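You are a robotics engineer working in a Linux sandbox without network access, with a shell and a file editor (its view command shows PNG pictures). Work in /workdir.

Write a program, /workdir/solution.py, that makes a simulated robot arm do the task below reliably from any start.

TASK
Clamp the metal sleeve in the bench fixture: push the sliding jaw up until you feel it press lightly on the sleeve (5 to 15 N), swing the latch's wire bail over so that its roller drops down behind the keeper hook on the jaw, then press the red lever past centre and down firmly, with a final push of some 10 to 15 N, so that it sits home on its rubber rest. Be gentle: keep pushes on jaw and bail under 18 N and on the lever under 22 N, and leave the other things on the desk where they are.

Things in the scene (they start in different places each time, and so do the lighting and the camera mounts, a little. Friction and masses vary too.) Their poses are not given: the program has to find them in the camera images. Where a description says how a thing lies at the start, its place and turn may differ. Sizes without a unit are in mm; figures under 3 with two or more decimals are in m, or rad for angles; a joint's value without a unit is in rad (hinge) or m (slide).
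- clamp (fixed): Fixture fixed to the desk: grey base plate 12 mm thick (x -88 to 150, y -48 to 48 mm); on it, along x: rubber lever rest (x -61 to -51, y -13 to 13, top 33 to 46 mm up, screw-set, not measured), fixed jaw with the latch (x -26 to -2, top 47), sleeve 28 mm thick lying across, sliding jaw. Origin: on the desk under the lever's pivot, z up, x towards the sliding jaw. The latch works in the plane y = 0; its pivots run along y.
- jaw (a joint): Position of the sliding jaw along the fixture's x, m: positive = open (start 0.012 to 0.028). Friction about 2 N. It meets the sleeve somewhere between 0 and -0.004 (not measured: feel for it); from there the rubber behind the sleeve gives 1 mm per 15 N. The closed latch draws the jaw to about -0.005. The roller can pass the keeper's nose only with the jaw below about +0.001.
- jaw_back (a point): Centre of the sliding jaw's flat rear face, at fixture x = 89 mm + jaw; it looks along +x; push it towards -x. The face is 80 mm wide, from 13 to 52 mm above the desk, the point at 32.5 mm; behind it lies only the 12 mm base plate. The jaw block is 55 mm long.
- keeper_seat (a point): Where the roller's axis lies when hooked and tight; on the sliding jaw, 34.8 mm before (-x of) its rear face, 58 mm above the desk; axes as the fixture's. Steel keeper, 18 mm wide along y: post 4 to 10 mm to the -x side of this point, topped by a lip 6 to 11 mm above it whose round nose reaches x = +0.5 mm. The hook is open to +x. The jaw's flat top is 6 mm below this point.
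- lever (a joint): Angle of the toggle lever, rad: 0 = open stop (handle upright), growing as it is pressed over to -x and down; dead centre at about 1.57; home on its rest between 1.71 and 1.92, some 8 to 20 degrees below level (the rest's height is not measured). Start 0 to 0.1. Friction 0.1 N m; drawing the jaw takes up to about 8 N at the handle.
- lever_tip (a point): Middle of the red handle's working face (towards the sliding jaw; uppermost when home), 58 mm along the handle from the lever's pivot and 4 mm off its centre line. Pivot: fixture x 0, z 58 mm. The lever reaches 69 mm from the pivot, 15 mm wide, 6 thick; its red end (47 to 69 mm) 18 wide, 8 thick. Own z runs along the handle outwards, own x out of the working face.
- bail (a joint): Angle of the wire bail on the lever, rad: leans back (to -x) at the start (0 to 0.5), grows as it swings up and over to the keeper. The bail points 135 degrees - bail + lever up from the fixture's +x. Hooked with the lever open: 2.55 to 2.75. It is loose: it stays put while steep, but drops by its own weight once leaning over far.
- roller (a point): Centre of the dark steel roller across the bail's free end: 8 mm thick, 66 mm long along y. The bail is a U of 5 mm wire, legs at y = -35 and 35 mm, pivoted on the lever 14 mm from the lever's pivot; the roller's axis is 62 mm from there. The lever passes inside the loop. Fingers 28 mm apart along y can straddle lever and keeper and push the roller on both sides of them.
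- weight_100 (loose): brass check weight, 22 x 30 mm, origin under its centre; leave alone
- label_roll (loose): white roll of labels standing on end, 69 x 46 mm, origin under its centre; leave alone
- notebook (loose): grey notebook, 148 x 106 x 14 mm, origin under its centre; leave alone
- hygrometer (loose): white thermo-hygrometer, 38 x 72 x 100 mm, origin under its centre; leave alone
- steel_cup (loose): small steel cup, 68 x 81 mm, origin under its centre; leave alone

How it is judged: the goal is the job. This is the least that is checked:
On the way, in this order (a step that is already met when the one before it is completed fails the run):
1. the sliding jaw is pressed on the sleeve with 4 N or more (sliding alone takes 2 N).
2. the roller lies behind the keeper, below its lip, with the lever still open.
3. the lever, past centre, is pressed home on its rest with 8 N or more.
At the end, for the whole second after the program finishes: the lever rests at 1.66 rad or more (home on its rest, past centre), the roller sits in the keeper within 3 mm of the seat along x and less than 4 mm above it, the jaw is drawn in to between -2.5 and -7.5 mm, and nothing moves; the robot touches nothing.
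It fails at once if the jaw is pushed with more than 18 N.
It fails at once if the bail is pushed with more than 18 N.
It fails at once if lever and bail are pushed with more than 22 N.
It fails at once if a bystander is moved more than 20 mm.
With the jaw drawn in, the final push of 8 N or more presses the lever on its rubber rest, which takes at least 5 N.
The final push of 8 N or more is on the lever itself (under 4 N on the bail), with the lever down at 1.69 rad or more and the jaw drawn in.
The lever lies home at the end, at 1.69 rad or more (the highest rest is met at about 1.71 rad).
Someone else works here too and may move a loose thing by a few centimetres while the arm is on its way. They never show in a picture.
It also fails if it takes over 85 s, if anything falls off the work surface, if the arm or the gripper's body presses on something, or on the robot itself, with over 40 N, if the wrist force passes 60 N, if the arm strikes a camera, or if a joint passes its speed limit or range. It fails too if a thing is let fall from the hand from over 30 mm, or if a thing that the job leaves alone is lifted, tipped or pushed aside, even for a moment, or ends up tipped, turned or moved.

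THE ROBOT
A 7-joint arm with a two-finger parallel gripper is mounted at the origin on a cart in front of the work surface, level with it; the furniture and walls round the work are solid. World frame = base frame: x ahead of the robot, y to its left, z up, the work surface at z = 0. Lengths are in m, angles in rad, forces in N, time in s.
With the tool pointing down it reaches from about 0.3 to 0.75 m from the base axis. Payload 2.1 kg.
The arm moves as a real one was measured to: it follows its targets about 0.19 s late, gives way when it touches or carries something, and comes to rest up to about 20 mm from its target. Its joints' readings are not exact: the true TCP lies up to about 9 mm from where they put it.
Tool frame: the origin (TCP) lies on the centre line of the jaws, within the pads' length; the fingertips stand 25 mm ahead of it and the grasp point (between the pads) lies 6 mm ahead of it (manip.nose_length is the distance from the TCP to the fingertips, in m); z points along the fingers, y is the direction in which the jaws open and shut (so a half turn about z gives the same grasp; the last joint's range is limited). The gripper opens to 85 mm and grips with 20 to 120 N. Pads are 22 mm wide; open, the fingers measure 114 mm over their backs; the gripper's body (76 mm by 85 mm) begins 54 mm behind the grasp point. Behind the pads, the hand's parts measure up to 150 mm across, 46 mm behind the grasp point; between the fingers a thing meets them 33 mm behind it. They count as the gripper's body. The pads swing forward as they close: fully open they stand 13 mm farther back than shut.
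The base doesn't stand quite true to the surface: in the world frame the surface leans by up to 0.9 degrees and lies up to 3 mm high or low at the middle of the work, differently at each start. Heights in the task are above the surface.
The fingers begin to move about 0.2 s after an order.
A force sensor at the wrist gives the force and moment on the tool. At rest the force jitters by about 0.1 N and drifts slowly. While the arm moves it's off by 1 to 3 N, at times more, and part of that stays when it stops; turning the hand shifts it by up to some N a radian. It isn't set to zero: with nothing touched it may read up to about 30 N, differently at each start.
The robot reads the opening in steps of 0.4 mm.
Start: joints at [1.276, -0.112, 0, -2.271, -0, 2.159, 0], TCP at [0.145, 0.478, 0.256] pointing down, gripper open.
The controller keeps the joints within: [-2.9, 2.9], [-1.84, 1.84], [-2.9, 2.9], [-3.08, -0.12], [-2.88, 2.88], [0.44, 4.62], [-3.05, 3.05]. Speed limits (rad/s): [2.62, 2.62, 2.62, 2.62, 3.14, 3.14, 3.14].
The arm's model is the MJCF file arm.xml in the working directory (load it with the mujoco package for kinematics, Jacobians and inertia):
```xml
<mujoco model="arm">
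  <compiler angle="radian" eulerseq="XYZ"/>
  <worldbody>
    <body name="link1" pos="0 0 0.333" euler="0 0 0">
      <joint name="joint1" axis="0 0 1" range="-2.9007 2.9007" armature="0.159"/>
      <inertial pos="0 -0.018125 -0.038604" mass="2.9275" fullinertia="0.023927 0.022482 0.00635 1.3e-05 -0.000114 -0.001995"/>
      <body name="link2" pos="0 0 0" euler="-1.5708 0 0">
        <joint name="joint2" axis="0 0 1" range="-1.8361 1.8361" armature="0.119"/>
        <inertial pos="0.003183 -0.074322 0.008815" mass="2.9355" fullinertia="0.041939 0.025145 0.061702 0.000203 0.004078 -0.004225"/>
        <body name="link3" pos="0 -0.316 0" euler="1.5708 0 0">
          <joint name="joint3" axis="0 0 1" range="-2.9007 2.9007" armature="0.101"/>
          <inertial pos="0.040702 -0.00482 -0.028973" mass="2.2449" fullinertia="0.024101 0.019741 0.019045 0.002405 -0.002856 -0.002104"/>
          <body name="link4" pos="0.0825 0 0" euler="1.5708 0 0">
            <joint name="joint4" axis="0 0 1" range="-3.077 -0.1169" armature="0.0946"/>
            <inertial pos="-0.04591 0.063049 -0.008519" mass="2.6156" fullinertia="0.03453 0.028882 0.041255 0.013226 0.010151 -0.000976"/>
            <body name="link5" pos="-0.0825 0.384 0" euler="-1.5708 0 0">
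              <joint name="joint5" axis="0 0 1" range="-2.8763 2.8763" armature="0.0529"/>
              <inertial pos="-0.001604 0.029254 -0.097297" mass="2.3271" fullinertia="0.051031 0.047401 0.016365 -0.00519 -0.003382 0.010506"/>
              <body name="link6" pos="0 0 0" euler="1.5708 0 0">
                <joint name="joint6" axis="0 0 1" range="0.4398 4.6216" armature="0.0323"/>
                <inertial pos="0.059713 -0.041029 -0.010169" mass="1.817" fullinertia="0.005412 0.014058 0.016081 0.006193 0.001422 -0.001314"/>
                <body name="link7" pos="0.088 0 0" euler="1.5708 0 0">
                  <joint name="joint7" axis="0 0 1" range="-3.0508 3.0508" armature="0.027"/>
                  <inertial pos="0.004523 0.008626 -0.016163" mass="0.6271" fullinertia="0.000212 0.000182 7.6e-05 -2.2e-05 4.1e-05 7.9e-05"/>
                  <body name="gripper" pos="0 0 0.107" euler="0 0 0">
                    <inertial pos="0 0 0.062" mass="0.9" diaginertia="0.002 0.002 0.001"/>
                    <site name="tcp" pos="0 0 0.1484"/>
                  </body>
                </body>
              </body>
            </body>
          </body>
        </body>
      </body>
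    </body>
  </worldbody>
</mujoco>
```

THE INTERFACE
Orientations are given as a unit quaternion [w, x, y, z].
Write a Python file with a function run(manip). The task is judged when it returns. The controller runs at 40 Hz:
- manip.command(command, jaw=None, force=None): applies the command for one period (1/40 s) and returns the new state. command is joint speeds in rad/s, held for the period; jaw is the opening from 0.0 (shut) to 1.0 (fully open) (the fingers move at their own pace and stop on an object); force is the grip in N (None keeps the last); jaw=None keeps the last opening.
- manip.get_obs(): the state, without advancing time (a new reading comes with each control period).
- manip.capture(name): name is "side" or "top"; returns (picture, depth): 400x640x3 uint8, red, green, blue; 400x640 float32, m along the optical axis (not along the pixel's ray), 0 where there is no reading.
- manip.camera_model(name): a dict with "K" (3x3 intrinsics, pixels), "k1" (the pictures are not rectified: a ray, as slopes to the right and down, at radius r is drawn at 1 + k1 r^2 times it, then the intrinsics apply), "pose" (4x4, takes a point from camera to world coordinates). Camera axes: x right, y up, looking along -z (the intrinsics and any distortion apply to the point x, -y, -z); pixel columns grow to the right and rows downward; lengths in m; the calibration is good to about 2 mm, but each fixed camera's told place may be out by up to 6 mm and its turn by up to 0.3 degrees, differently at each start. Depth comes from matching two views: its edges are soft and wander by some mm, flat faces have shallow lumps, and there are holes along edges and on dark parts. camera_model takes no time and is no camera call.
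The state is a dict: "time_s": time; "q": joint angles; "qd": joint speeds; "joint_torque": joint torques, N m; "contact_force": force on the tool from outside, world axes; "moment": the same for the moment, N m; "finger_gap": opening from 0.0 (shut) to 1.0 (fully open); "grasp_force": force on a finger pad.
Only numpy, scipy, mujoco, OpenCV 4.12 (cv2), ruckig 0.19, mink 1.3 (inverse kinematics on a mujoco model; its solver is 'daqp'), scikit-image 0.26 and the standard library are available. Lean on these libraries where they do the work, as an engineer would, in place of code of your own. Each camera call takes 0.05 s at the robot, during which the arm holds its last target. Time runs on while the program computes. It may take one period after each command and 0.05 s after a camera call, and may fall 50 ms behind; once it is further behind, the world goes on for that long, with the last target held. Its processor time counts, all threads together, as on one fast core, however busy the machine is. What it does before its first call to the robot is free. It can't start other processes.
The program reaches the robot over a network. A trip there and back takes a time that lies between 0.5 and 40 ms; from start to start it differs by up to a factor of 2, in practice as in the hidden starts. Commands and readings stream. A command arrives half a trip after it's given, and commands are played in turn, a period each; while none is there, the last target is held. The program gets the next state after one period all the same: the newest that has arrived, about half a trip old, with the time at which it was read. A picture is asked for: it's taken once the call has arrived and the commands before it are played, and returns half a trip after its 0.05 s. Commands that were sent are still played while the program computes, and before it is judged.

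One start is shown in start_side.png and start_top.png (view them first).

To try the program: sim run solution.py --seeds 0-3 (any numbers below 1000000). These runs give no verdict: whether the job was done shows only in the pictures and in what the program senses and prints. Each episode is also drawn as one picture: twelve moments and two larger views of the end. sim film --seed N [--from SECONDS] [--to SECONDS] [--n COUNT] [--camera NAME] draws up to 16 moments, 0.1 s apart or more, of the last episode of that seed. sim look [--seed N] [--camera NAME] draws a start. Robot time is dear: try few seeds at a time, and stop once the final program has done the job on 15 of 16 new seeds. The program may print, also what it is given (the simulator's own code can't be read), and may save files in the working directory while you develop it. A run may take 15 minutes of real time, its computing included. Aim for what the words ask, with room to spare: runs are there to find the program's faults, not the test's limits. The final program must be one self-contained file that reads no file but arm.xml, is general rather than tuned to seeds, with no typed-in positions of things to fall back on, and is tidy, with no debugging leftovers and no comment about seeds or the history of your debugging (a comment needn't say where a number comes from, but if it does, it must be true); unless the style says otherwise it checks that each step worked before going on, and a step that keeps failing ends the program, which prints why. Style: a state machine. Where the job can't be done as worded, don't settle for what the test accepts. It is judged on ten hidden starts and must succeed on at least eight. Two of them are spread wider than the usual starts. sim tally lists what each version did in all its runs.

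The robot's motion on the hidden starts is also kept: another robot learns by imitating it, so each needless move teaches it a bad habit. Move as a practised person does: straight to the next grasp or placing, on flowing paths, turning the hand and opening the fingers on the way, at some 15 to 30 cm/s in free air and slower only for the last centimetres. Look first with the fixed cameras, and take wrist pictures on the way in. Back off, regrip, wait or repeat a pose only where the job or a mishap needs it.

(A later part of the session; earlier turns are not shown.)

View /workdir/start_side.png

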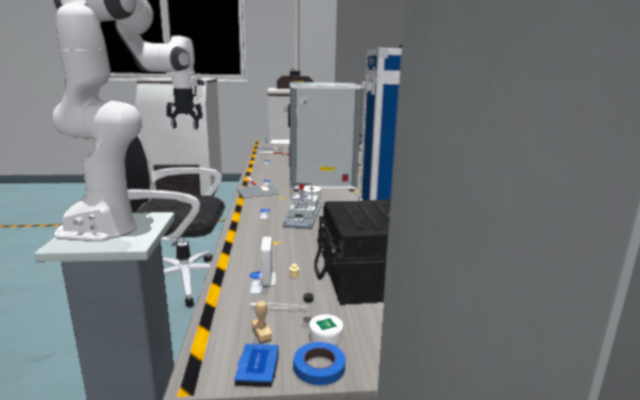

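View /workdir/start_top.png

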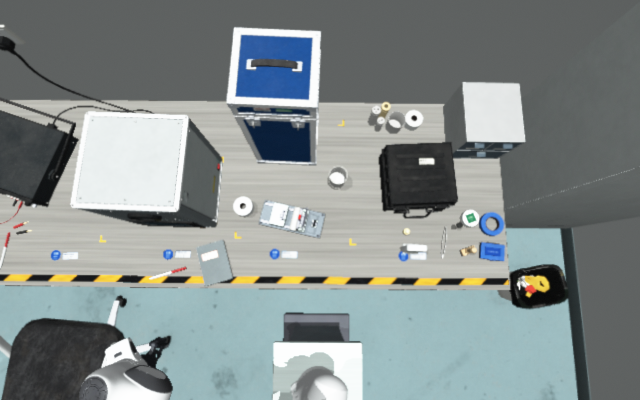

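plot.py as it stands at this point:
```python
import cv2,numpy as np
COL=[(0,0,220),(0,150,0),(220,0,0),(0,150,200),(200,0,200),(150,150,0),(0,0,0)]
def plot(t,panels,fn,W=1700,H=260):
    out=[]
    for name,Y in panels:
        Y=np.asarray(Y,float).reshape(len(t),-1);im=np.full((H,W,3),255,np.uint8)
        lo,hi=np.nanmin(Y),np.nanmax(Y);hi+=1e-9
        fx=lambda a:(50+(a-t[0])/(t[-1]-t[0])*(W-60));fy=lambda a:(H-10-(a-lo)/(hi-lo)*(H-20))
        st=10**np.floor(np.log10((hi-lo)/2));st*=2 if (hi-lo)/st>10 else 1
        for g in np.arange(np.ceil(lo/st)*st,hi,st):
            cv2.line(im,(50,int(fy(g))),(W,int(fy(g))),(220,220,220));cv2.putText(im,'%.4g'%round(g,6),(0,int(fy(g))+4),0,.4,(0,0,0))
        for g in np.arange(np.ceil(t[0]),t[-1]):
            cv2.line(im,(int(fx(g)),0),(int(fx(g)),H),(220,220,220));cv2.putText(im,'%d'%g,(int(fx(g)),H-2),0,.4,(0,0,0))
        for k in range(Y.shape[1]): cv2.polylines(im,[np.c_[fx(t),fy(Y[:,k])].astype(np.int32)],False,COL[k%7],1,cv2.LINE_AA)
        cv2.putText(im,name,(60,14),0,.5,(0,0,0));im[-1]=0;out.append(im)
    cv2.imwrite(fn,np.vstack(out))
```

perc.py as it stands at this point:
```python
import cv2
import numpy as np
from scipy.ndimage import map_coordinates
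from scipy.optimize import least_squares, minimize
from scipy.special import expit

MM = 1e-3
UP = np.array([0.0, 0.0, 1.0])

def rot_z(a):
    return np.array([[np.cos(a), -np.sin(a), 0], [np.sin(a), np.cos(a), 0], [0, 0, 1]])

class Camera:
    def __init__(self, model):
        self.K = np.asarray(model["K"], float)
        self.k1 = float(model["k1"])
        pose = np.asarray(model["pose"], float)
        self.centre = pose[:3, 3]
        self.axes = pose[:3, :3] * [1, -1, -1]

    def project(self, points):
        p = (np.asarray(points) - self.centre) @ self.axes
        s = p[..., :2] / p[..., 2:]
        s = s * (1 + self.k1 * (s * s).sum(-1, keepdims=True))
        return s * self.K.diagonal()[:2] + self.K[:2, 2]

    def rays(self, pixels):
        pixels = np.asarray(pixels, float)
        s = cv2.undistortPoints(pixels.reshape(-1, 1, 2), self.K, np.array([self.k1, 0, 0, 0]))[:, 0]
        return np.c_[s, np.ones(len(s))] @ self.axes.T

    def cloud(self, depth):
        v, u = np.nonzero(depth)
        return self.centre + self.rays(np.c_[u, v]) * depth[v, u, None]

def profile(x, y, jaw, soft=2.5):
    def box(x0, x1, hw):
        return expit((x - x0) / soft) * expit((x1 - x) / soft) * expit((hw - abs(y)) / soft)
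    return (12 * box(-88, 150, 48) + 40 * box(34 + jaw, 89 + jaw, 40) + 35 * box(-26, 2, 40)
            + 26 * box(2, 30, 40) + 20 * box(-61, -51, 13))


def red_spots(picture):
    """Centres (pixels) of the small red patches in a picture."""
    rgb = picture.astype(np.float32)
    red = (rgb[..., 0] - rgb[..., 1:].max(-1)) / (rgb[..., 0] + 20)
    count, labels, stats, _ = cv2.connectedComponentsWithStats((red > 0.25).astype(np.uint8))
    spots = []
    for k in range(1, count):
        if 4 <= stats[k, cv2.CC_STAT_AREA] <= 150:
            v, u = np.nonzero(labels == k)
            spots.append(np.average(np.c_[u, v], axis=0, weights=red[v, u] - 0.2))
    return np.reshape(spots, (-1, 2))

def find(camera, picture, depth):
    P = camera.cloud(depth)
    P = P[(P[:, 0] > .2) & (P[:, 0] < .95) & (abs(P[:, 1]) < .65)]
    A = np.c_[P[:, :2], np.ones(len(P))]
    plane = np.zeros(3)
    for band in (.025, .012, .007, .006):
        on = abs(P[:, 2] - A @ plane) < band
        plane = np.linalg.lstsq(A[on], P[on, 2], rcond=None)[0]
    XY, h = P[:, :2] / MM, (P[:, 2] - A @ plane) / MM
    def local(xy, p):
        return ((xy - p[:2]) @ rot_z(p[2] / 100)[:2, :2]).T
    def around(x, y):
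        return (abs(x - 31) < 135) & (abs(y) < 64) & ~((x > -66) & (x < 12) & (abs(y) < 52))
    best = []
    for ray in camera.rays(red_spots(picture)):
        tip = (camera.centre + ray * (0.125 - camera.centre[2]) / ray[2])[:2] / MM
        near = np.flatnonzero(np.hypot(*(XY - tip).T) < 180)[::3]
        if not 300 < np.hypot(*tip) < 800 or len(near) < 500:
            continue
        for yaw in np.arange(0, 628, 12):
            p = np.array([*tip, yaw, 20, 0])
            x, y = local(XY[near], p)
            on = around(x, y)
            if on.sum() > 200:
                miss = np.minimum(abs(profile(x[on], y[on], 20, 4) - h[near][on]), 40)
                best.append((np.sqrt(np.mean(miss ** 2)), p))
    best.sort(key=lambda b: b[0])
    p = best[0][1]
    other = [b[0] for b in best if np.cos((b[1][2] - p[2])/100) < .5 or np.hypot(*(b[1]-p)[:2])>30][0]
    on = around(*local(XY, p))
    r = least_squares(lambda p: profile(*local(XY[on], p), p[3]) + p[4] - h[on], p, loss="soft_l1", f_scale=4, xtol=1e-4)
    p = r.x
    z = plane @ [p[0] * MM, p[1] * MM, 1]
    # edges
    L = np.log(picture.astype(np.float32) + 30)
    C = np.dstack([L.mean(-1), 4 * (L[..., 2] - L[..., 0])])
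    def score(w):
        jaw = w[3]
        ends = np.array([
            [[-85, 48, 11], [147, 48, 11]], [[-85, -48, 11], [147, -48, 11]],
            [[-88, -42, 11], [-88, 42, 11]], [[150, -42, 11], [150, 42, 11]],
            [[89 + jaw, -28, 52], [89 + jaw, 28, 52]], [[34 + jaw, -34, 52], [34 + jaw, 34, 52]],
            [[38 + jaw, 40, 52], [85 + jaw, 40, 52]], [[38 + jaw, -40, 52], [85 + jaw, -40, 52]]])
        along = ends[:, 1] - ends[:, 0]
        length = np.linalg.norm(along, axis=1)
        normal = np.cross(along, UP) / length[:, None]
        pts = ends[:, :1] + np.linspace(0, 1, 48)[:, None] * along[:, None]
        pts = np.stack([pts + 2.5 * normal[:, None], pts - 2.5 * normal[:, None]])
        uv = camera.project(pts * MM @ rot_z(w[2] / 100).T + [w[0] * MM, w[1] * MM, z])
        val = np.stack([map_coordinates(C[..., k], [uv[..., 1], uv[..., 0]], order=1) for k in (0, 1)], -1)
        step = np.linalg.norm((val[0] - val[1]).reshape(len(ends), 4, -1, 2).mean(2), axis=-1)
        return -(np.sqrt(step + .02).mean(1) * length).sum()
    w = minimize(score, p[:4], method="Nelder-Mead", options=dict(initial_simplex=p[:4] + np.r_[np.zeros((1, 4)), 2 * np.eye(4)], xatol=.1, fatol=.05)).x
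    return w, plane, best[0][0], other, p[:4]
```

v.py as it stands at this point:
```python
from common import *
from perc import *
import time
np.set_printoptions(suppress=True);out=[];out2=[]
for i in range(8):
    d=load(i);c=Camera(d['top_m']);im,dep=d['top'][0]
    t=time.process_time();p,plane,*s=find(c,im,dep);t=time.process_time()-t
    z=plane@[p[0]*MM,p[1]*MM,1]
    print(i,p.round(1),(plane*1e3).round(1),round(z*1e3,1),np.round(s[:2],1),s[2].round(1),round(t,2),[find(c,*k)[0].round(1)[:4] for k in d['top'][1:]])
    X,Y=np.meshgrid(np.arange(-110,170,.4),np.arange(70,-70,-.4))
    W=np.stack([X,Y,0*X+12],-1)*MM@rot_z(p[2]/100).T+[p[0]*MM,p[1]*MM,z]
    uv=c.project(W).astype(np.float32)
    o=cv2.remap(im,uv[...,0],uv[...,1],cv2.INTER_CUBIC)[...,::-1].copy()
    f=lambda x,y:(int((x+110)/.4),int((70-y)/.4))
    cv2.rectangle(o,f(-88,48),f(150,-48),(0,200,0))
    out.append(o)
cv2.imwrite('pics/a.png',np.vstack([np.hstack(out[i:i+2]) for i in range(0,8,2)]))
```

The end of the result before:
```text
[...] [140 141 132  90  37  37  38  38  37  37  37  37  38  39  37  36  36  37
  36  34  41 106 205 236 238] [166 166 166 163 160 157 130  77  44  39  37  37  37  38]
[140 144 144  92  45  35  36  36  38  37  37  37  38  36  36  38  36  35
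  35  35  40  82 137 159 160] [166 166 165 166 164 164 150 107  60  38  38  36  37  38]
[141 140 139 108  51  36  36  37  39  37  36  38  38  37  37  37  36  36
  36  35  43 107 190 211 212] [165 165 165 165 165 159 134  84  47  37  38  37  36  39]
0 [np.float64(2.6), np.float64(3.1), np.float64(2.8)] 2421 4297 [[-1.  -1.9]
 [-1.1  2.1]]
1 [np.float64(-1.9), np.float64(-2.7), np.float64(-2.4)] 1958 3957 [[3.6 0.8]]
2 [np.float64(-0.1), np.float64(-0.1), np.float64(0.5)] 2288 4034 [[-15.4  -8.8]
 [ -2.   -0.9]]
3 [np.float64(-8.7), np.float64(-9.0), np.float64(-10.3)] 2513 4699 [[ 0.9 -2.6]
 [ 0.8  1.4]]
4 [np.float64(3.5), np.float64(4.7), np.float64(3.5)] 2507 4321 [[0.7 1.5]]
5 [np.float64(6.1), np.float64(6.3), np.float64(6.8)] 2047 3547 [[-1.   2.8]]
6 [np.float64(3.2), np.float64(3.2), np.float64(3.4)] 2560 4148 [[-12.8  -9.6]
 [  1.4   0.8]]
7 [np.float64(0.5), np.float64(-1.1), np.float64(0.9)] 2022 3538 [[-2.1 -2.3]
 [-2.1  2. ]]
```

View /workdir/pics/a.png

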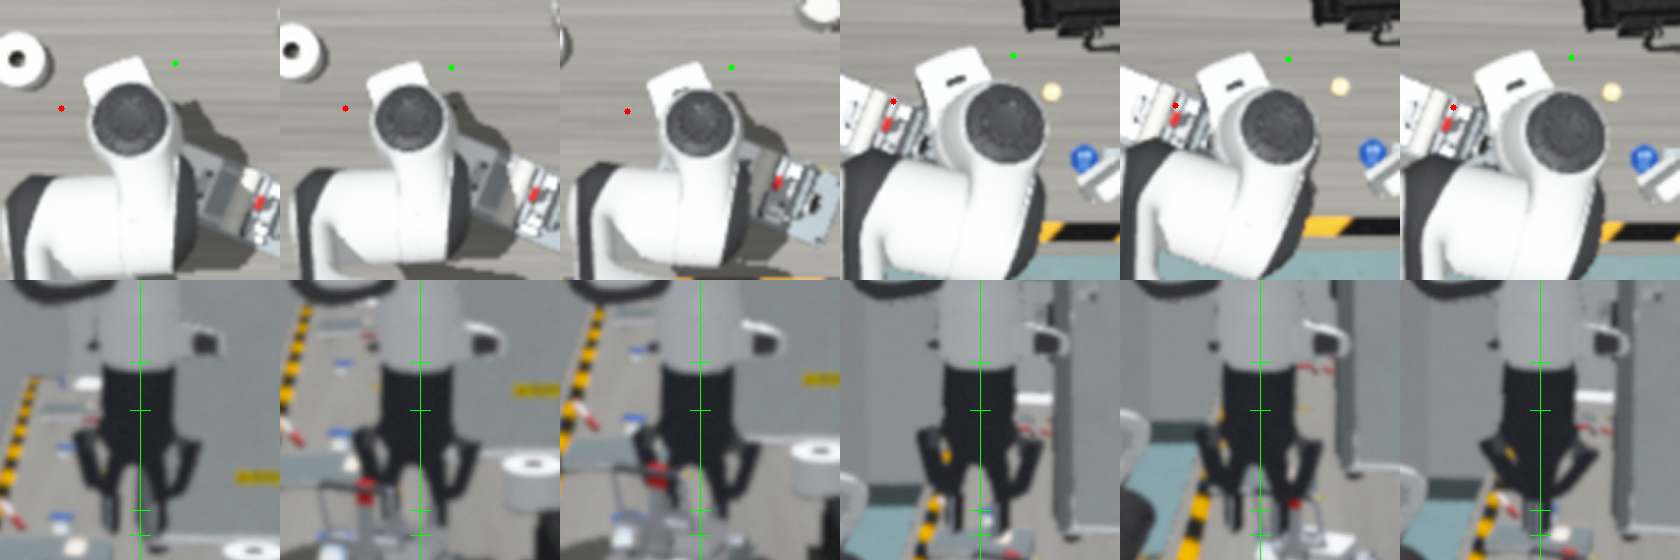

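```bash
cd /workdir; cat > solution.py <<'E'
"""Clamp the sleeve: push the jaw up, swing the bail over, press the lever home.

The fixed top camera finds the fixture. The touch on the jaw and a side picture
of the hand then tie the fixture to the arm's own readings. Each step is one
flowing stroke of the fingertips that ends in a force-controlled push.

World coordinates are in m; coordinates on the fixture are in mm.
"""
from collections import deque
from dataclasses import dataclass
from enum import Enum

import cv2
import mink
import mujoco
import numpy as np
from scipy.interpolate import BSpline
from scipy.ndimage import map_coordinates, uniform_filter1d
from scipy.optimize import least_squares, minimize
from scipy.spatial import cKDTree
from scipy.spatial.transform import Rotation, Slerp
from scipy.special import expit

MM = 1e-3
DT = 1 / 40
UP = np.array([0.0, 0.0, 1.0])

# The fixture, mm in its own frame.
JAW_BACK = 89.0             # rear face of the jaw with its joint at 0
JAW_PRESSED = -2.6          # middle of the range in which the jaw presses on the sleeve
PIVOT_Z = 58.0              # the lever's pivot
HANDLE = 58.0               # from the pivot to the middle of the red handle
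HANDLE_FACE = 4.0           # from the lever's centre line to its working face
LEVER_TOP = 127.0           # the upright lever
ROLLER_TOP = 60.0           # top of the roller as it lies on the jaw behind the keeper
ROLLER_X = 59.0             # where it then lies, with the lever open
LEVER_HOME = (1.71, 1.92)   # rad

# The hand.
PAD_HALF_WIDTH = 11.0       # mm
STRADDLE = 34 / 85          # opening that passes the lever and fits between the bail's legs
PAD_SWING = 1.0             # mm by which the fingertips stand back at that opening
GRIP = 30.0                 # N
LEVER_TILT = np.radians(15)  # lean that keeps the fingertips on the red end of the lowered lever
# Circles (tool x, tool y, radius; m) that cover hand and wrist as seen from above.
HAND_OUTLINE = np.array([[0, 0.035, 0.045], [0, -0.035, 0.045], [0, 0, 0.055], [0.04, 0.04, 0.048]])

# Pushes, N: (aim, give up above).
JAW_PUSH = (10.0, 15.5)
ROLLER_PUSH = (4.0, 13.0)
LEVER_PUSH = (12.5, 19.0)
BUMP = 11.0                 # a force that ends a move through free air

TRAVEL_SPEED = 0.28         # m/s
ATTEMPTS = 3
LAST_START = 68.0           # s; no step is begun later


class StepFailed(Exception):
    """A step did not work; `resume` is the state to go on from, if not the same one."""

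    def __init__(self, why, resume=None):
        super().__init__(why)
        self.resume = resume


def rot_z(angle):
    c, s = np.cos(angle), np.sin(angle)
    return np.array([[c, -s, 0], [s, c, 0], [0, 0, 1]])


def unit(v):
    return v / np.linalg.norm(v, axis=-1, keepdims=True)


# ---------------------------------------------------------------- seeing


class Camera:
    def __init__(self, model):
        pose = np.asarray(model["pose"], float)
        self.K = np.asarray(model["K"], float)
        self.k1 = float(model["k1"])
        self.centre = pose[:3, 3]
        self.axes = pose[:3, :3] * [1, -1, -1]

    def project(self, points):
        p = (points - self.centre) @ self.axes
        slope = p[..., :2] / p[..., 2:]
        slope = slope * (1 + self.k1 * (slope ** 2).sum(-1, keepdims=True))
        return slope * self.K.diagonal()[:2] + self.K[:2, 2]

    def rays(self, pixels):
        """World directions through pixels, of length 1 along the optical axis."""
        pixels = np.asarray(pixels, float).reshape(-1, 1, 2)
        slope = cv2.undistortPoints(pixels, self.K, np.array([self.k1, 0, 0, 0]))[:, 0]
        return np.c_[slope, np.ones(len(slope))] @ self.axes.T

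    def cloud(self, depth):
        v, u = np.nonzero(depth)
        return self.centre + self.rays(np.c_[u, v]) * depth[v, u, None]

    def across(self, point):
        """The level direction to the right in the picture, at a point."""
        return unit(np.cross(point - self.centre, UP))


@dataclass
class Fixture:
    origin: np.ndarray
    axes: np.ndarray
    jaw: float

    def world(self, points):
        return self.origin + np.asarray(points, float) * MM @ self.axes.T

    def local(self, points):
        return (points - self.origin) @ self.axes / MM

    def in_plane(self, xz):
        """World points for (x, z) pairs in the plane of the latch."""
        return self.world(np.insert(np.asarray(xz, float), 1, 0, axis=-1))


def redness(picture):
    rgb = picture.astype(np.float32)
    return (rgb[..., 0] - rgb[..., 1:].max(-1)) / (rgb[..., 0] + 20)


def red_spots(picture):
    """Centres and weights of the small red patches in a picture."""
    red = redness(picture)
    count, labels, stats, _ = cv2.connectedComponentsWithStats((red > 0.22).astype(np.uint8))
    centres, weights = [], []
    for k in range(1, count):
        if 2 <= stats[k, cv2.CC_STAT_AREA] <= 150:
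            v, u = np.nonzero(labels == k)
            centres.append(np.average(np.c_[u, v], axis=0, weights=red[v, u] - 0.2))
            weights.append((red[v, u] - 0.2).sum())
    return np.reshape(centres, (-1, 2)), np.array(weights)


def red_near(picture, pixel, radius):
    """Centre of the red near a pixel (the roller may cut it in two), or None."""
    centres, weights = red_spots(picture)
    distance = np.linalg.norm(centres - pixel, axis=1)
    if not (distance < radius).any():
        return None
    same = np.linalg.norm(centres - centres[distance.argmin()], axis=1) < 6
    return np.average(centres[same], axis=0, weights=weights[same])


def desk_plane(points):
    """Coefficients of z = a x + b y + c for the desk among some points."""
    points = points[abs(points[:, 2]) < 0.03]
    rows = np.c_[points[:, :2], np.ones(len(points))]
    plane = np.array([0, 0, np.median(points[:, 2])])
    for band in (0.015, 0.008, 0.005, 0.004):
        on = abs(points[:, 2] - rows @ plane) < band
        plane = np.linalg.lstsq(rows[on], points[on, 2], rcond=None)[0]
    return plane


def fixture_relief(x, y, jaw, blur):
    """Height of plate, jaws, sleeve and rest over the desk, with softened edges (mm)."""
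    def block(x0, x1, half_width):
        return expit((x - x0) / blur) * expit((x1 - x) / blur) * expit((half_width - abs(y)) / blur)

    return (12 * block(-88, 150, 48) + 40 * block(34 + jaw, JAW_BACK + jaw, 40)
            + 35 * block(-26, -2, 40) + 26 * block(2, 30, 40) + 20 * block(-61, -51, 13))


def fit_relief(xy, height, handles):
    """Fit (x, y, yaw in 1/100 rad, jaw) to a height field, trying each red spot as the handle."""
    def local(points, fit):
        return ((points - fit[:2]) @ rot_z(fit[2] / 100)[:2, :2]).T

    def compared(x, y):
        under_bail = (x > -66) & (x < 12) & (abs(y) < 52)
        return (abs(x - 31) < 135) & (abs(y) < 64) & ~under_bail

    best_miss, best = 13.0, None
    for handle in handles:
        near = np.flatnonzero(np.hypot(*(xy - handle).T) < 180)[::3]
        for yaw in range(0, 628, 12):
            fit = np.array([*handle, yaw, 20, 0])
            x, y = local(xy[near], fit)
            on = compared(x, y)
            if on.sum() > 200:
                miss = np.minimum(abs(fixture_relief(x[on], y[on], fit[3], 4) - height[near][on]), 40)
                miss = np.sqrt(np.mean(miss ** 2))
                if miss < best_miss:
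                    best_miss, best = miss, fit
    if best is None:
        raise StepFailed("the fixture is not in the top picture")
    on = compared(*local(xy, best))
    return least_squares(lambda fit: fixture_relief(*local(xy[on], fit), fit[3], 2.5) + fit[4] - height[on],
                         best, loss="soft_l1", f_scale=4, xtol=1e-4).x[:4]


def fit_edges(camera, picture, rough, desk_z):
    """Sharpen a fit on the colour edges of the base plate and the sliding jaw."""
    log = np.log(picture.astype(np.float32) + 30)
    channels = (log.mean(-1), 4 * (log[..., 2] - log[..., 0]))

    def fixture(fit):
        return Fixture(np.array([fit[0] * MM, fit[1] * MM, desk_z]), rot_z(fit[2] / 100), fit[3])

    def cost(fit):
        front, back = 34 + fit[3], JAW_BACK + fit[3]
        edges = np.array([[[-85, y, 11], [147, y, 11]] for y in (-48, 48)]
                         + [[[x, -42, 11], [x, 42, 11]] for x in (-88, 150)]
                         + [[[x, -30, 52], [x, 30, 52]] for x in (front, back)]
                         + [[[front + 4, y, 52], [back - 4, y, 52]] for y in (-40, 40)])
        along = edges[:, 1:] - edges[:, :1]
        points = edges[:, :1] + np.linspace(0, 1, 48)[:, None] * along
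        aside = 2.5 * unit(np.cross(along, UP))
        uv = camera.project(fixture(fit).world([points + aside, points - aside]))
        values = np.stack([map_coordinates(c, [uv[..., 1], uv[..., 0]], order=1) for c in channels], -1)
        contrast = np.linalg.norm((values[0] - values[1]).reshape(len(edges), 4, -1, 2).mean(2), axis=-1)
        return -np.sqrt(contrast + 0.02).mean(1) @ np.linalg.norm(along[:, 0], axis=1)

    simplex = rough + np.r_[np.zeros((1, 4)), 2 * np.eye(4)]
    return fixture(minimize(cost, rough, method="Nelder-Mead",
                            options=dict(initial_simplex=simplex, xatol=0.1, fatol=0.05)).x)


def find_fixture(camera, picture, cloud):
    """The fixture as the top camera sees it."""
    cloud = cloud[(cloud[:, 0] > 0.2) & (np.hypot(cloud[:, 0], cloud[:, 1]) < 0.95)]
    plane = desk_plane(cloud)
    height = cloud[:, 2] - cloud[:, :2] @ plane[:2] - plane[2]
    spots, _ = red_spots(picture)
    if not len(spots):
        raise StepFailed("no red handle in the top picture")
    rays = camera.rays(spots)
    handles = (camera.centre + rays * (LEVER_TOP * MM - camera.centre[2]) / rays[:, 2:])[:, :2]
    handles = handles[np.hypot(*handles.T) < 0.8]
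    rough = fit_relief(cloud[:, :2] / MM, height / MM, handles / MM)
    return fit_edges(camera, picture, rough, plane @ [rough[0] * MM, rough[1] * MM, 1])


def origin_from_side(camera, picture, depth, fixture):
    """The fixture's origin as the side camera sees it: height by the desk, sideways by the handle."""
    cloud = camera.cloud(depth)
    origin = fixture.origin.copy()
    around = cloud[(np.hypot(*(cloud - origin)[:, :2].T) < 0.25) & (abs(cloud[:, 2]) < 0.03)]
    if len(around) < 300:
        return None
    origin[2] = desk_plane(around) @ [*origin[:2], 1]
    handle = origin + fixture.axes @ [-0.05 * HANDLE, 0, PIVOT_Z + HANDLE] * MM
    pixel = red_near(picture, camera.project(handle), 9)
    if pixel is None:
        return None
    ray = unit(camera.rays(pixel)[0])
    seen = camera.centre + ray * np.linalg.norm(handle - camera.centre)
    across = camera.across(handle)
    return origin + across * ((seen - handle) @ across)


def hand_from_side(camera, picture, flange, axis):
    """How far the picture shows the hand from where the joints put it (m), or None.

    The black body of the gripper is matched under the white flange it hangs on.
    """
    half_width, below, above, rim, search = 37, 48, 10, 40, 24
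    view = unit(flange - camera.centre)
    across = unit(np.cross(view, -axis))
    near_rim = flange - rim * MM * unit(view - axis * (view @ axis))
    right, down = np.meshgrid(np.arange(-half_width - 10 - search, half_width + 11 + search),
                              np.arange(-above - search, below + search + 1))
    uv = camera.project(near_rim + (right[..., None] * across + down[..., None] * axis) * MM).astype(np.float32)
    grey = cv2.remap(picture.mean(-1, dtype=np.float32), uv[..., 0], uv[..., 1], cv2.INTER_LINEAR)
    grey = np.minimum(grey, 3 * np.percentile(grey, 15) + 20)
    inner = np.s_[search:-search, search:-search]
    body = expit((half_width - abs(right[inner])) / 1.5) * expit(down[inner] / 1.5)
    match = cv2.matchTemplate(grey, (1 - body).astype(np.float32), cv2.TM_CCOEFF_NORMED)
    _, quality, _, (i, j) = cv2.minMaxLoc(match)
    if quality < 0.6:
        return None
    return ((i - search) * across + (j - search) * axis) * MM


# ---------------------------------------------------------------- moving


def curve(*controls):
    """A smooth line from the first control point to the last, rounding those between."""
    degree = min(3, len(controls) - 1)
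    knots = np.r_[np.zeros(degree), np.linspace(0, 1, len(controls) - degree + 1), np.ones(degree)]
    return BSpline(knots, np.array(controls, float), degree)(np.linspace(0, 1, 150))


class Stroke:
    """A path for the fingertips, made of (points, top speed) legs and sampled each mm."""

    ACCELERATION = 0.55     # m/s^2

    def __init__(self, *legs):
        points = np.vstack([leg for leg, _ in legs])
        speeds = np.concatenate([np.broadcast_to(speed, len(leg)) for leg, speed in legs])
        length = np.r_[0, np.cumsum(np.linalg.norm(np.diff(points, axis=0), axis=1))] / MM
        self.leg_ends = length[np.cumsum([len(leg) for leg, _ in legs]) - 1]
        self.samples = np.arange(max(int(length[-1]), 2) + 1)
        self.points = np.stack([np.interp(self.samples, length, c) for c in points.T], -1)
        self.tangents = unit(uniform_filter1d(np.gradient(self.points, axis=0), 5, axis=0) + 1e-12)
        bend = np.linalg.norm(np.gradient(self.tangents, axis=0), axis=1) / MM
        limit = np.minimum(np.interp(self.samples, length, speeds) ** 2, self.ACCELERATION / (bend + 1e-6))
        limit[-1] = 0.01 ** 2
        gain = 2 * self.ACCELERATION * MM * self.samples
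        self.speeds = np.sqrt(np.minimum.accumulate((limit + gain)[::-1])[::-1] - gain)
        self.end = self.samples[-1]

    def point(self, s):
        return np.array([np.interp(s, self.samples, c) for c in self.points.T])

    def nearest(self, point, first, last):
        return first + np.linalg.norm(self.points[first:int(last) + 1] - point, axis=1).argmin()


class Arm:
    """Leads the fingertips along strokes, correcting the soft arm's sag and friction."""

    LAG = 8                 # periods from a target to the reading that shows it
    GAIN, RESET = 0.6, 2.5  # proportional and integral (1/s) gain on the fingertips' position
    GIVE = 800.0            # N/m with which the fingertips yield sideways during a push
    PUSH_RATE = 0.008       # m/s of advance per N that is still missing
    JOINT_SPEED = 1.8       # rad/s

    def __init__(self, manip, model):
        self.manip = manip
        self.obs = manip.get_obs()
        self.goal = mink.Configuration(model, self.obs["q"])
        self.actual = mink.Configuration(model, self.obs["q"])
        self.tool_task = mink.FrameTask("tcp", "site", position_cost=1.0, orientation_cost=0.3)
        self.elbow_task = mink.PostureTask(model, cost=[0, 0, 0.02, 0, 0, 0, 0])
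        self.elbow_task.set_target(self.obs["q"])
        self.limits = [mink.ConfigurationLimit(model)]
        self.forces = deque(maxlen=12)
        self.read(self.obs)
        self.zero = self.forces[-1]
        self.target, self.heading = self.tip, self.tool
        self.bias = np.zeros(3)

    def read(self, obs):
        self.obs = obs
        self.actual.update(obs["q"])
        pose = self.actual.get_transform_frame_to_world("tcp", "site")
        self.tool = pose.rotation().as_matrix()
        self.tip = pose.translation() + self.tool[:, 2] * self.manip.nose_length
        self.forces.append(np.array(obs["contact_force"]))

    @property
    def flange(self):
        return self.actual.get_transform_frame_to_world("gripper", "body").translation()

    @property
    def force(self):
        return np.mean(list(self.forces)[-2:], axis=0) - self.zero

    def send(self, target, heading, opening=None):
        self.target, self.heading = target, heading
        self.tool_task.set_target(mink.SE3.from_rotation_and_translation(
            mink.SO3.from_matrix(heading), target - heading[:, 2] * self.manip.nose_length))
        speeds = mink.solve_ik(self.goal, [self.tool_task, self.elbow_task], DT, "daqp", 1e-6, limits=self.limits)
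        speeds /= max(1.0, abs(speeds).max() / self.JOINT_SPEED)
        self.goal.integrate_inplace(speeds, DT)
        self.read(self.manip.command(speeds, jaw=opening, force=GRIP))

    def follow(self, stroke, heading, opening=None, opening_from=0, push=None):
        """Run along a stroke, turning to `heading` on its first leg.

        The fingers are sent to `opening` once they are `opening_from` mm along.
        With a `push` (aim, limit), the last leg is felt along until the aim is
        held; its (position, resisting force) record is returned.
        """
        turn = Slerp([0, 1], Rotation.from_matrix([self.heading, heading]))
        feel_from = int(stroke.leg_ends[-2]) if push else np.inf
        unload = self.target - self.bias - stroke.points[0]     # the last push's spring, let go gently
        sent = deque([0.0] * self.LAG, maxlen=self.LAG)
        s, speed, reached, held, record = 0.0, 0.0, None, 0, []
        deadline = self.obs["time_s"] + (MM / stroke.speeds).sum() + 4
        while self.obs["time_s"] < deadline:
            due = sent[0]
            wanted = stroke.speeds[int(s)]
            if due < feel_from:
                error = stroke.point(due) - self.tip
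                tangent = stroke.tangents[int(due)]
                error -= tangent * (error @ tangent) * (1 - 1 / (1 + (stroke.speeds[int(due)] / 0.1) ** 2))
                if np.linalg.norm(unload) > 2 * MM:
                    error[:] = 0
                elif np.linalg.norm(self.force) > BUMP:
                    raise StepFailed("the hand met something on its way")
                if due >= stroke.end:
                    return record
            else:
                if reached is None:
                    self.zero = np.mean(self.forces, axis=0)
                    reached = max(feel_from - 10, 0)
                reached = stroke.nearest(self.tip, max(reached - 2, 0), s)
                tangent = stroke.tangents[reached]
                error = stroke.points[reached] - self.tip + self.force / self.GIVE
                error -= tangent * (error @ tangent)
                resistance = -self.force @ tangent
                record.append((self.tip, resistance))
                aim, limit = push
                if np.linalg.norm(self.force) > limit:
                    raise StepFailed("the push grew too hard")
                held = held + 1 if resistance > aim - 0.8 else 0
                if held >= 7:
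                    return record
                if sent[0] >= stroke.end:
                    raise StepFailed("the push met no resistance")
                wanted = min(stroke.speeds[reached], self.PUSH_RATE * (aim - resistance))
            speed = min(wanted, max(speed, 0) + stroke.ACCELERATION * DT)
            s = float(np.clip(s + speed * DT / MM, 0, stroke.end))
            sent.append(s)
            unload = unload * 0.75
            self.bias = np.clip(self.bias + self.RESET * DT * error, -0.02, 0.02)
            share = min(s / stroke.leg_ends[0], 1.0)
            self.send(stroke.point(s) + unload + self.bias + self.GAIN * error,
                      turn(share * share * (3 - 2 * share)).as_matrix(),
                      opening if due >= opening_from else None)
        raise StepFailed("the stroke did not finish in time")


def lever_contact(angle):
    """(x, z) of the middle of the handle's working face."""
    c, s = np.cos(angle), np.sin(angle)
    return np.stack([HANDLE_FACE * c - HANDLE * s, PIVOT_Z + HANDLE * c + HANDLE_FACE * s], -1)


def lever_angle(x, z):
    """The lever's angle with its working face through (x, z)."""
    return np.arctan2(-x, z - PIVOT_Z) + np.arcsin(HANDLE_FACE / np.hypot(x, z - PIVOT_Z))


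# ---------------------------------------------------------------- the job


class State(Enum):
    LOOK = "finding the fixture"
    JAW = "pushing the jaw up"
    BAIL = "swinging the bail over"
    LEVER = "pressing the lever home"
    LEAVE = "leaving the closed clamp"
    DONE = "done"


class Job:
    def __init__(self, manip):
        model = mujoco.MjModel.from_xml_path("arm.xml")
        self.manip = manip
        self.top, self.side = (Camera(manip.camera_model(name)) for name in ("top", "side"))
        self.arm = Arm(manip, model)
        self.fixture = None         # in the arm's own readings, refined as the job goes on
        self.side_origin = None     # the fixture's origin as the side camera sees it
        self.tall_things = None
        self.upright = None         # the hand pointing down, fingers across the fixture

    def run(self):
        steps = {State.LOOK: self.look, State.JAW: self.push_jaw, State.BAIL: self.swing_bail,
                 State.LEVER: self.press_lever, State.LEAVE: self.leave}
        failures = dict.fromkeys(steps, 0)
        state = State.LOOK
        while state is not State.DONE:
            try:
                state = steps[state]()
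            except StepFailed as failure:
                print(f"{state.value} failed: {failure}")
                failures[state] += 1
                self.back_off()
                if failures[state] >= ATTEMPTS or self.arm.obs["time_s"] > LAST_START:
                    print(f"stopped: {state.value} keeps failing")
                    return
                state = failure.resume or state
        print("the sleeve is clamped")

    def back_off(self):
        """After a mishap, rise clear of the latch."""
        if self.upright is None:
            return
        tip, force = self.arm.tip, self.arm.force
        away = tip + force * 0.006 / max(np.linalg.norm(force), 3.0)
        clear = np.array([*away[:2], max(self.fixture.origin[2] + 0.165, tip[2] + 0.02)])
        try:
            self.arm.follow(Stroke((curve(tip, away, clear), 0.12)), self.arm.heading)
        except StepFailed as failure:
            print(f"backing off: {failure}")

    def look(self):
        picture, depth = self.manip.capture("top")
        side_view = self.manip.capture("side")
        cloud = self.top.cloud(depth)
        self.fixture = find_fixture(self.top, picture, cloud)
        self.side_origin = origin_from_side(self.side, *side_view, self.fixture)
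        self.fixture.origin[2] = 0.0    # the desk's nominal height is truer than the top camera's
        tall = cloud[(cloud[:, 2] > 0.2) & (cloud[:, 0] > self.arm.tip[0] + 0.17)]
        self.tall_things = cKDTree(np.r_[tall[::2, :2], [[9.0, 9.0]]])
        return State.JAW

    def plan_approach(self, ending):
        """The straightest way to `ending`, with the least turn of the hand, that clears the furniture."""
        start, outline = self.arm.tip, HAND_OUTLINE
        headings = sorted((self.fixture.axes * [sign, -sign, -1] for sign in (1, -1)),
                          key=lambda heading: -heading[:, 0] @ self.arm.heading[:, 0])
        middle = (start + ending[0]) / 2
        plans = []
        for heading, room in zip(headings, (0.025, 0.02)):
            turn = Slerp([0, 1], Rotation.from_matrix([self.arm.heading, heading]))
            for bow in np.arange(0, 0.2, 0.03):
                path = curve(start, middle - bow * unit(middle * [1, 1, 0]), *ending)
                way = np.r_[0, np.cumsum(np.linalg.norm(np.diff(path, axis=0), axis=1))]
                share = way[::4] / way[-1]
                tool = turn(share * share * (3 - 2 * share)).as_matrix()
                centres = path[::4, None, :2] + outline[:, :2] @ tool[:, :2, :2].transpose(0, 2, 1)
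                gaps = (self.tall_things.query(centres)[0] - outline[:, 2]).min(1)
                if gaps[-1] > room and gaps.min() > min(0.05, 0.85 * gaps[-1]):
                    return path, heading
                plans.append((gaps.min(), path, heading))
        return max(plans, key=lambda plan: plan[0])[1:]

    def push_jaw(self):
        fixture, height = self.fixture, 33
        behind = JAW_BACK + fixture.jaw + PAD_HALF_WIDTH + 17
        pressed = JAW_BACK + JAW_PRESSED + PAD_HALF_WIDTH
        approach, self.upright = self.plan_approach(fixture.in_plane([[behind + 4, 175], [behind + 2, 75]]))
        descent = curve(approach[-1], *fixture.in_plane([[behind + 2, 50], [behind + 2, height], [behind - 5, height]]))
        x = np.linspace(behind - 5, pressed - 50, 60)
        shove = fixture.in_plane(np.c_[x, np.full_like(x, height)])
        stroke = Stroke((approach, TRAVEL_SPEED), (descent, 0.12),
                        (shove, np.interp(x, [pressed + 8, pressed + 22], [0.022, 0.05])))
        self.arm.follow(stroke, self.upright, STRADDLE, push=JAW_PUSH)
        short = fixture.local(self.arm.tip)[0] - pressed
        print(f"jaw pressed with {np.linalg.norm(self.arm.force):.1f} N, {short:+.1f} mm from where it was expected")
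        if abs(short) > 20:
            raise StepFailed("the jaw stopped far from the sleeve")
        self.align(short * MM)
        return State.BAIL

    def align(self, shift):
        """Tie the fixture to the arm's readings: lengthwise by the jaw's touch, otherwise by the side view."""
        fixture, flange = self.fixture, self.arm.flange
        picture, _ = self.manip.capture("side")
        hand = hand_from_side(self.side, picture, flange, self.arm.tool[:, 2])
        rows, moves = [fixture.axes[:, 0], *0.1 * np.eye(3)], [shift, 0, 0, 0]
        if hand is not None and self.side_origin is not None:
            across = self.side.across(flange)
            move = self.side_origin - hand - fixture.origin
            rows += [across, UP]
            moves += [move @ across, move @ UP]
        else:
            print("the side view is of no use: going by the top view and touch")
        move = np.linalg.lstsq(np.array(rows), np.array(moves), rcond=None)[0]
        fixture.origin = fixture.origin + move
        print("fixture corrected by", np.round(move @ fixture.axes / MM, 1), "mm")

    def swing_bail(self):
        fixture = self.fixture
        x, _, z = fixture.local(self.arm.tip)
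        rise = [[x + 10, z + 2], [x + 10, z + 35], [x - 20, 150]] if z < 150 else []
        over = curve(self.arm.tip, *fixture.in_plane(rise + [[0, 162], [-62, 160], [-80, 146], [-79, 112]]))
        # The fingers' sides lift the roller over the top, then their tips follow it down.
        sweep = curve(over[-1], *fixture.in_plane(
            [[-79, 100], [-74, 91], [-60, 97], [-40, 114], [-12, 125], [12, 129], [34, 127], [53, 109], [ROLLER_X, 92],
             [ROLLER_X, 80]]))
        seat = curve(sweep[-1], fixture.in_plane([ROLLER_X, ROLLER_TOP - 35]))
        self.arm.follow(Stroke((over, TRAVEL_SPEED), (sweep, 0.12), (seat, 0.028)), self.upright, STRADDLE,
                        push=ROLLER_PUSH)
        high = fixture.local(self.arm.tip)[2] + PAD_SWING - ROLLER_TOP
        print(f"roller seated, {high:+.1f} mm from the expected height")
        if high > 8:
            raise StepFailed("the roller lies on top of the keeper", State.JAW)
        if high < -6:
            raise StepFailed("the roller is not under the fingers")
        fixture.origin = fixture.origin + high * MM * UP
        return State.LEVER

    def press_lever(self):
        fixture = self.fixture
        heading = Rotation.from_rotvec(-LEVER_TILT * fixture.axes[:, 1]).as_matrix() @ self.upright
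        edge = PAD_HALF_WIDTH * np.array([np.cos(LEVER_TILT), np.sin(LEVER_TILT)])  # leading edge to tip centre
        angles = np.linspace(-0.12, 2.6, 120)
        arc = fixture.in_plane(lever_contact(angles) + edge)
        x0, z0 = lever_contact(angles[0]) + edge
        x, _, z = fixture.local(self.arm.tip)
        lead_in = [[x, z + 25], [x0 + 26, z0 - 4]] if z < 150 else [[x0 + 30, z], [x0 + 30, z0]]
        rise = curve(self.arm.tip, *fixture.in_plane(lead_in + [[x0 + 10, z0]]))
        stroke = Stroke((rise, 0.16), (curve(rise[-1], arc[0]), 0.05),
                        (arc, np.interp(angles, [0.5, 1.1, 1.45], [0.07, 0.05, 0.022])))
        record = self.arm.follow(stroke, heading, 0.0, opening_from=8, push=LEVER_PUSH)
        x, _, z = fixture.local(np.array([tip for tip, _ in record])).T
        angle, resistance = lever_angle(x - edge[0], z - edge[1]), np.array([force for _, force in record])
        draw = resistance[(angle > 0.6) & (angle < 1.4)]
        print(f"lever pressed with {resistance[-1]:.1f} N at {angle[-1]:.2f} rad; drawing took {draw.max(initial=0):.1f} N")
        if not LEVER_HOME[0] - 0.07 < angle[-1] < LEVER_HOME[1] + 0.15:
            raise StepFailed("the lever did not stop on its rest")
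        return State.LEAVE

    def leave(self):
        fixture, tip = self.fixture, self.arm.tip
        self.arm.follow(Stroke((curve(tip, tip - 0.025 * self.arm.tool[:, 2], tip + 0.075 * UP), 0.18)),
                        self.arm.heading)
        return State.DONE


def run(manip):
    Job(manip).run()
E
cat > tail.py <<'E'

import pickle as _p, os as _os
class _W:
    def __init__(s,m): s.m=m;s.log=[];s.pics=[];s.nose_length=m.nose_length;s.job=None
    def get_obs(s): return s.m.get_obs()
    def camera_model(s,n): return s.m.camera_model(n)
    def capture(s,n):
        r=s.m.capture(n);s.pics.append((n,s.m.get_obs(),r));return r
    def command(s,c,**k):
        o=s.m.command(c,**k);a=s.job.arm
        s.log.append((o,a.target.copy(),a.bias.copy(),a.zero.copy(),s.job.fixture.origin.copy(),np.array(c)));return o
def run(manip):
    w=_W(manip);j=Job(w);w.job=j
    try: j.run()
    finally:
        w.capture('side');w.capture('top')
        f=j.fixture;name='data/r_%d_%d.pkl'%tuple(np.round(w.log[0][4][:2]*100))
        print(name,'yaw',np.degrees(np.arctan2(f.axes[1,0],f.axes[0,0])).round())
        _p.dump(dict(log=w.log,pics=w.pics,axes=f.axes,origin=f.origin,so=j.side_origin,mods={n:manip.camera_model(n) for n in('top','side')}),open(name,'wb'))
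E
cat > show.py <<'E'
import pickle,sys,mujoco
from solution import *
from plot import plot
m=mujoco.MjModel.from_xml_path('arm.xml');D=mujoco.MjData(m)
def fk(q):
    D.qpos[:]=q;mujoco.mj_kinematics(m,D);R=D.site_xmat[0].reshape(3,3).copy();return D.site_xpos[0]+R[:,2]*.025,R
def get(fn):
    d=pickle.load(open(fn,'rb'));L=d['log'];A=d['axes'];org=d['origin']
    t=np.array([l[0]['time_s'] for l in L]);p=np.array([fk(l[0]['q'])[0]-org for l in L])@A/MM
    return d,L,A,org,t,p
if __name__=='__main__':
    d,L,A,org,t,p=get(sys.argv[1])
    tg=np.array([l[1]-org for l in L])@A/MM;b=np.array([l[2] for l in L])@A/MM
    F=np.array([l[0]['contact_force']-l[3] for l in L])@A;Z=np.array([l[3]-L[0][3] for l in L])@A
    v=np.linalg.norm(np.gradient(p,axis=0),axis=1)*40
    plot(t,[('y, bias',np.c_[b,np.clip(p[:,1],-15,15)]),('F',np.c_[F,np.linalg.norm(F,axis=1)]),('zero',Z),('speed,gap',np.c_[v,[l[0]['finger_gap']*85 for l in L]])],'pics/a.png',W=1500,H=220)
    im=np.full((760,1500,3),255,np.uint8);f=lambda x,z:(int((x+130)*4),int(750-z*4))
    for r in[(-88,0,150,12),(31,12,86,52),(-26,12,-2,47),(-61,12,-51,40),(-4,58,4,127),(41,52,52,69)]: cv2.rectangle(im,f(*r[:2]),f(*r[2:]),(150,150,150))
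    cv2.circle(im,f(0,72),62*4,(200,200,200))
    for P,c in((tg,(255,170,170)),(p,(0,0,200))):
        for a in P: cv2.circle(im,f(a[0],a[2]),2,c,-1)
    for k in range(0,len(t),20): cv2.putText(im,'%.1f'%t[k],f(p[k,0],p[k,2]),0,.45,(0,0,0))
    cv2.imwrite('pics/a.png',np.vstack([cv2.imread('pics/a.png'),im]))
E
cat solution.py tail.py > dev.py; sim run dev.py --seeds 0
```

```text
seed 0: ran (16.22 s, 0.29 s of it while the program computed)
  peaks (forces smoothed over 0.04 s; joint_speed as a share of its limit): {'wrist_N': 16.35, 'joint_speed': 0.43}
  printed:
    jaw pressed with 10.0 N, -2.3 mm from where it was expected
    fixture corrected by [-2.3 -1.8  3.3] mm
    roller seated, +2.7 mm from the expected height
    lever pressed with 14.4 N at 1.78 rad; drawing took 7.7 N
    the sleeve is clamped
    data/r_50_-5.pkl yaw 67.0
seed 0 drawn, picture: /workdir/pics/film_10_0.png
1 run
```

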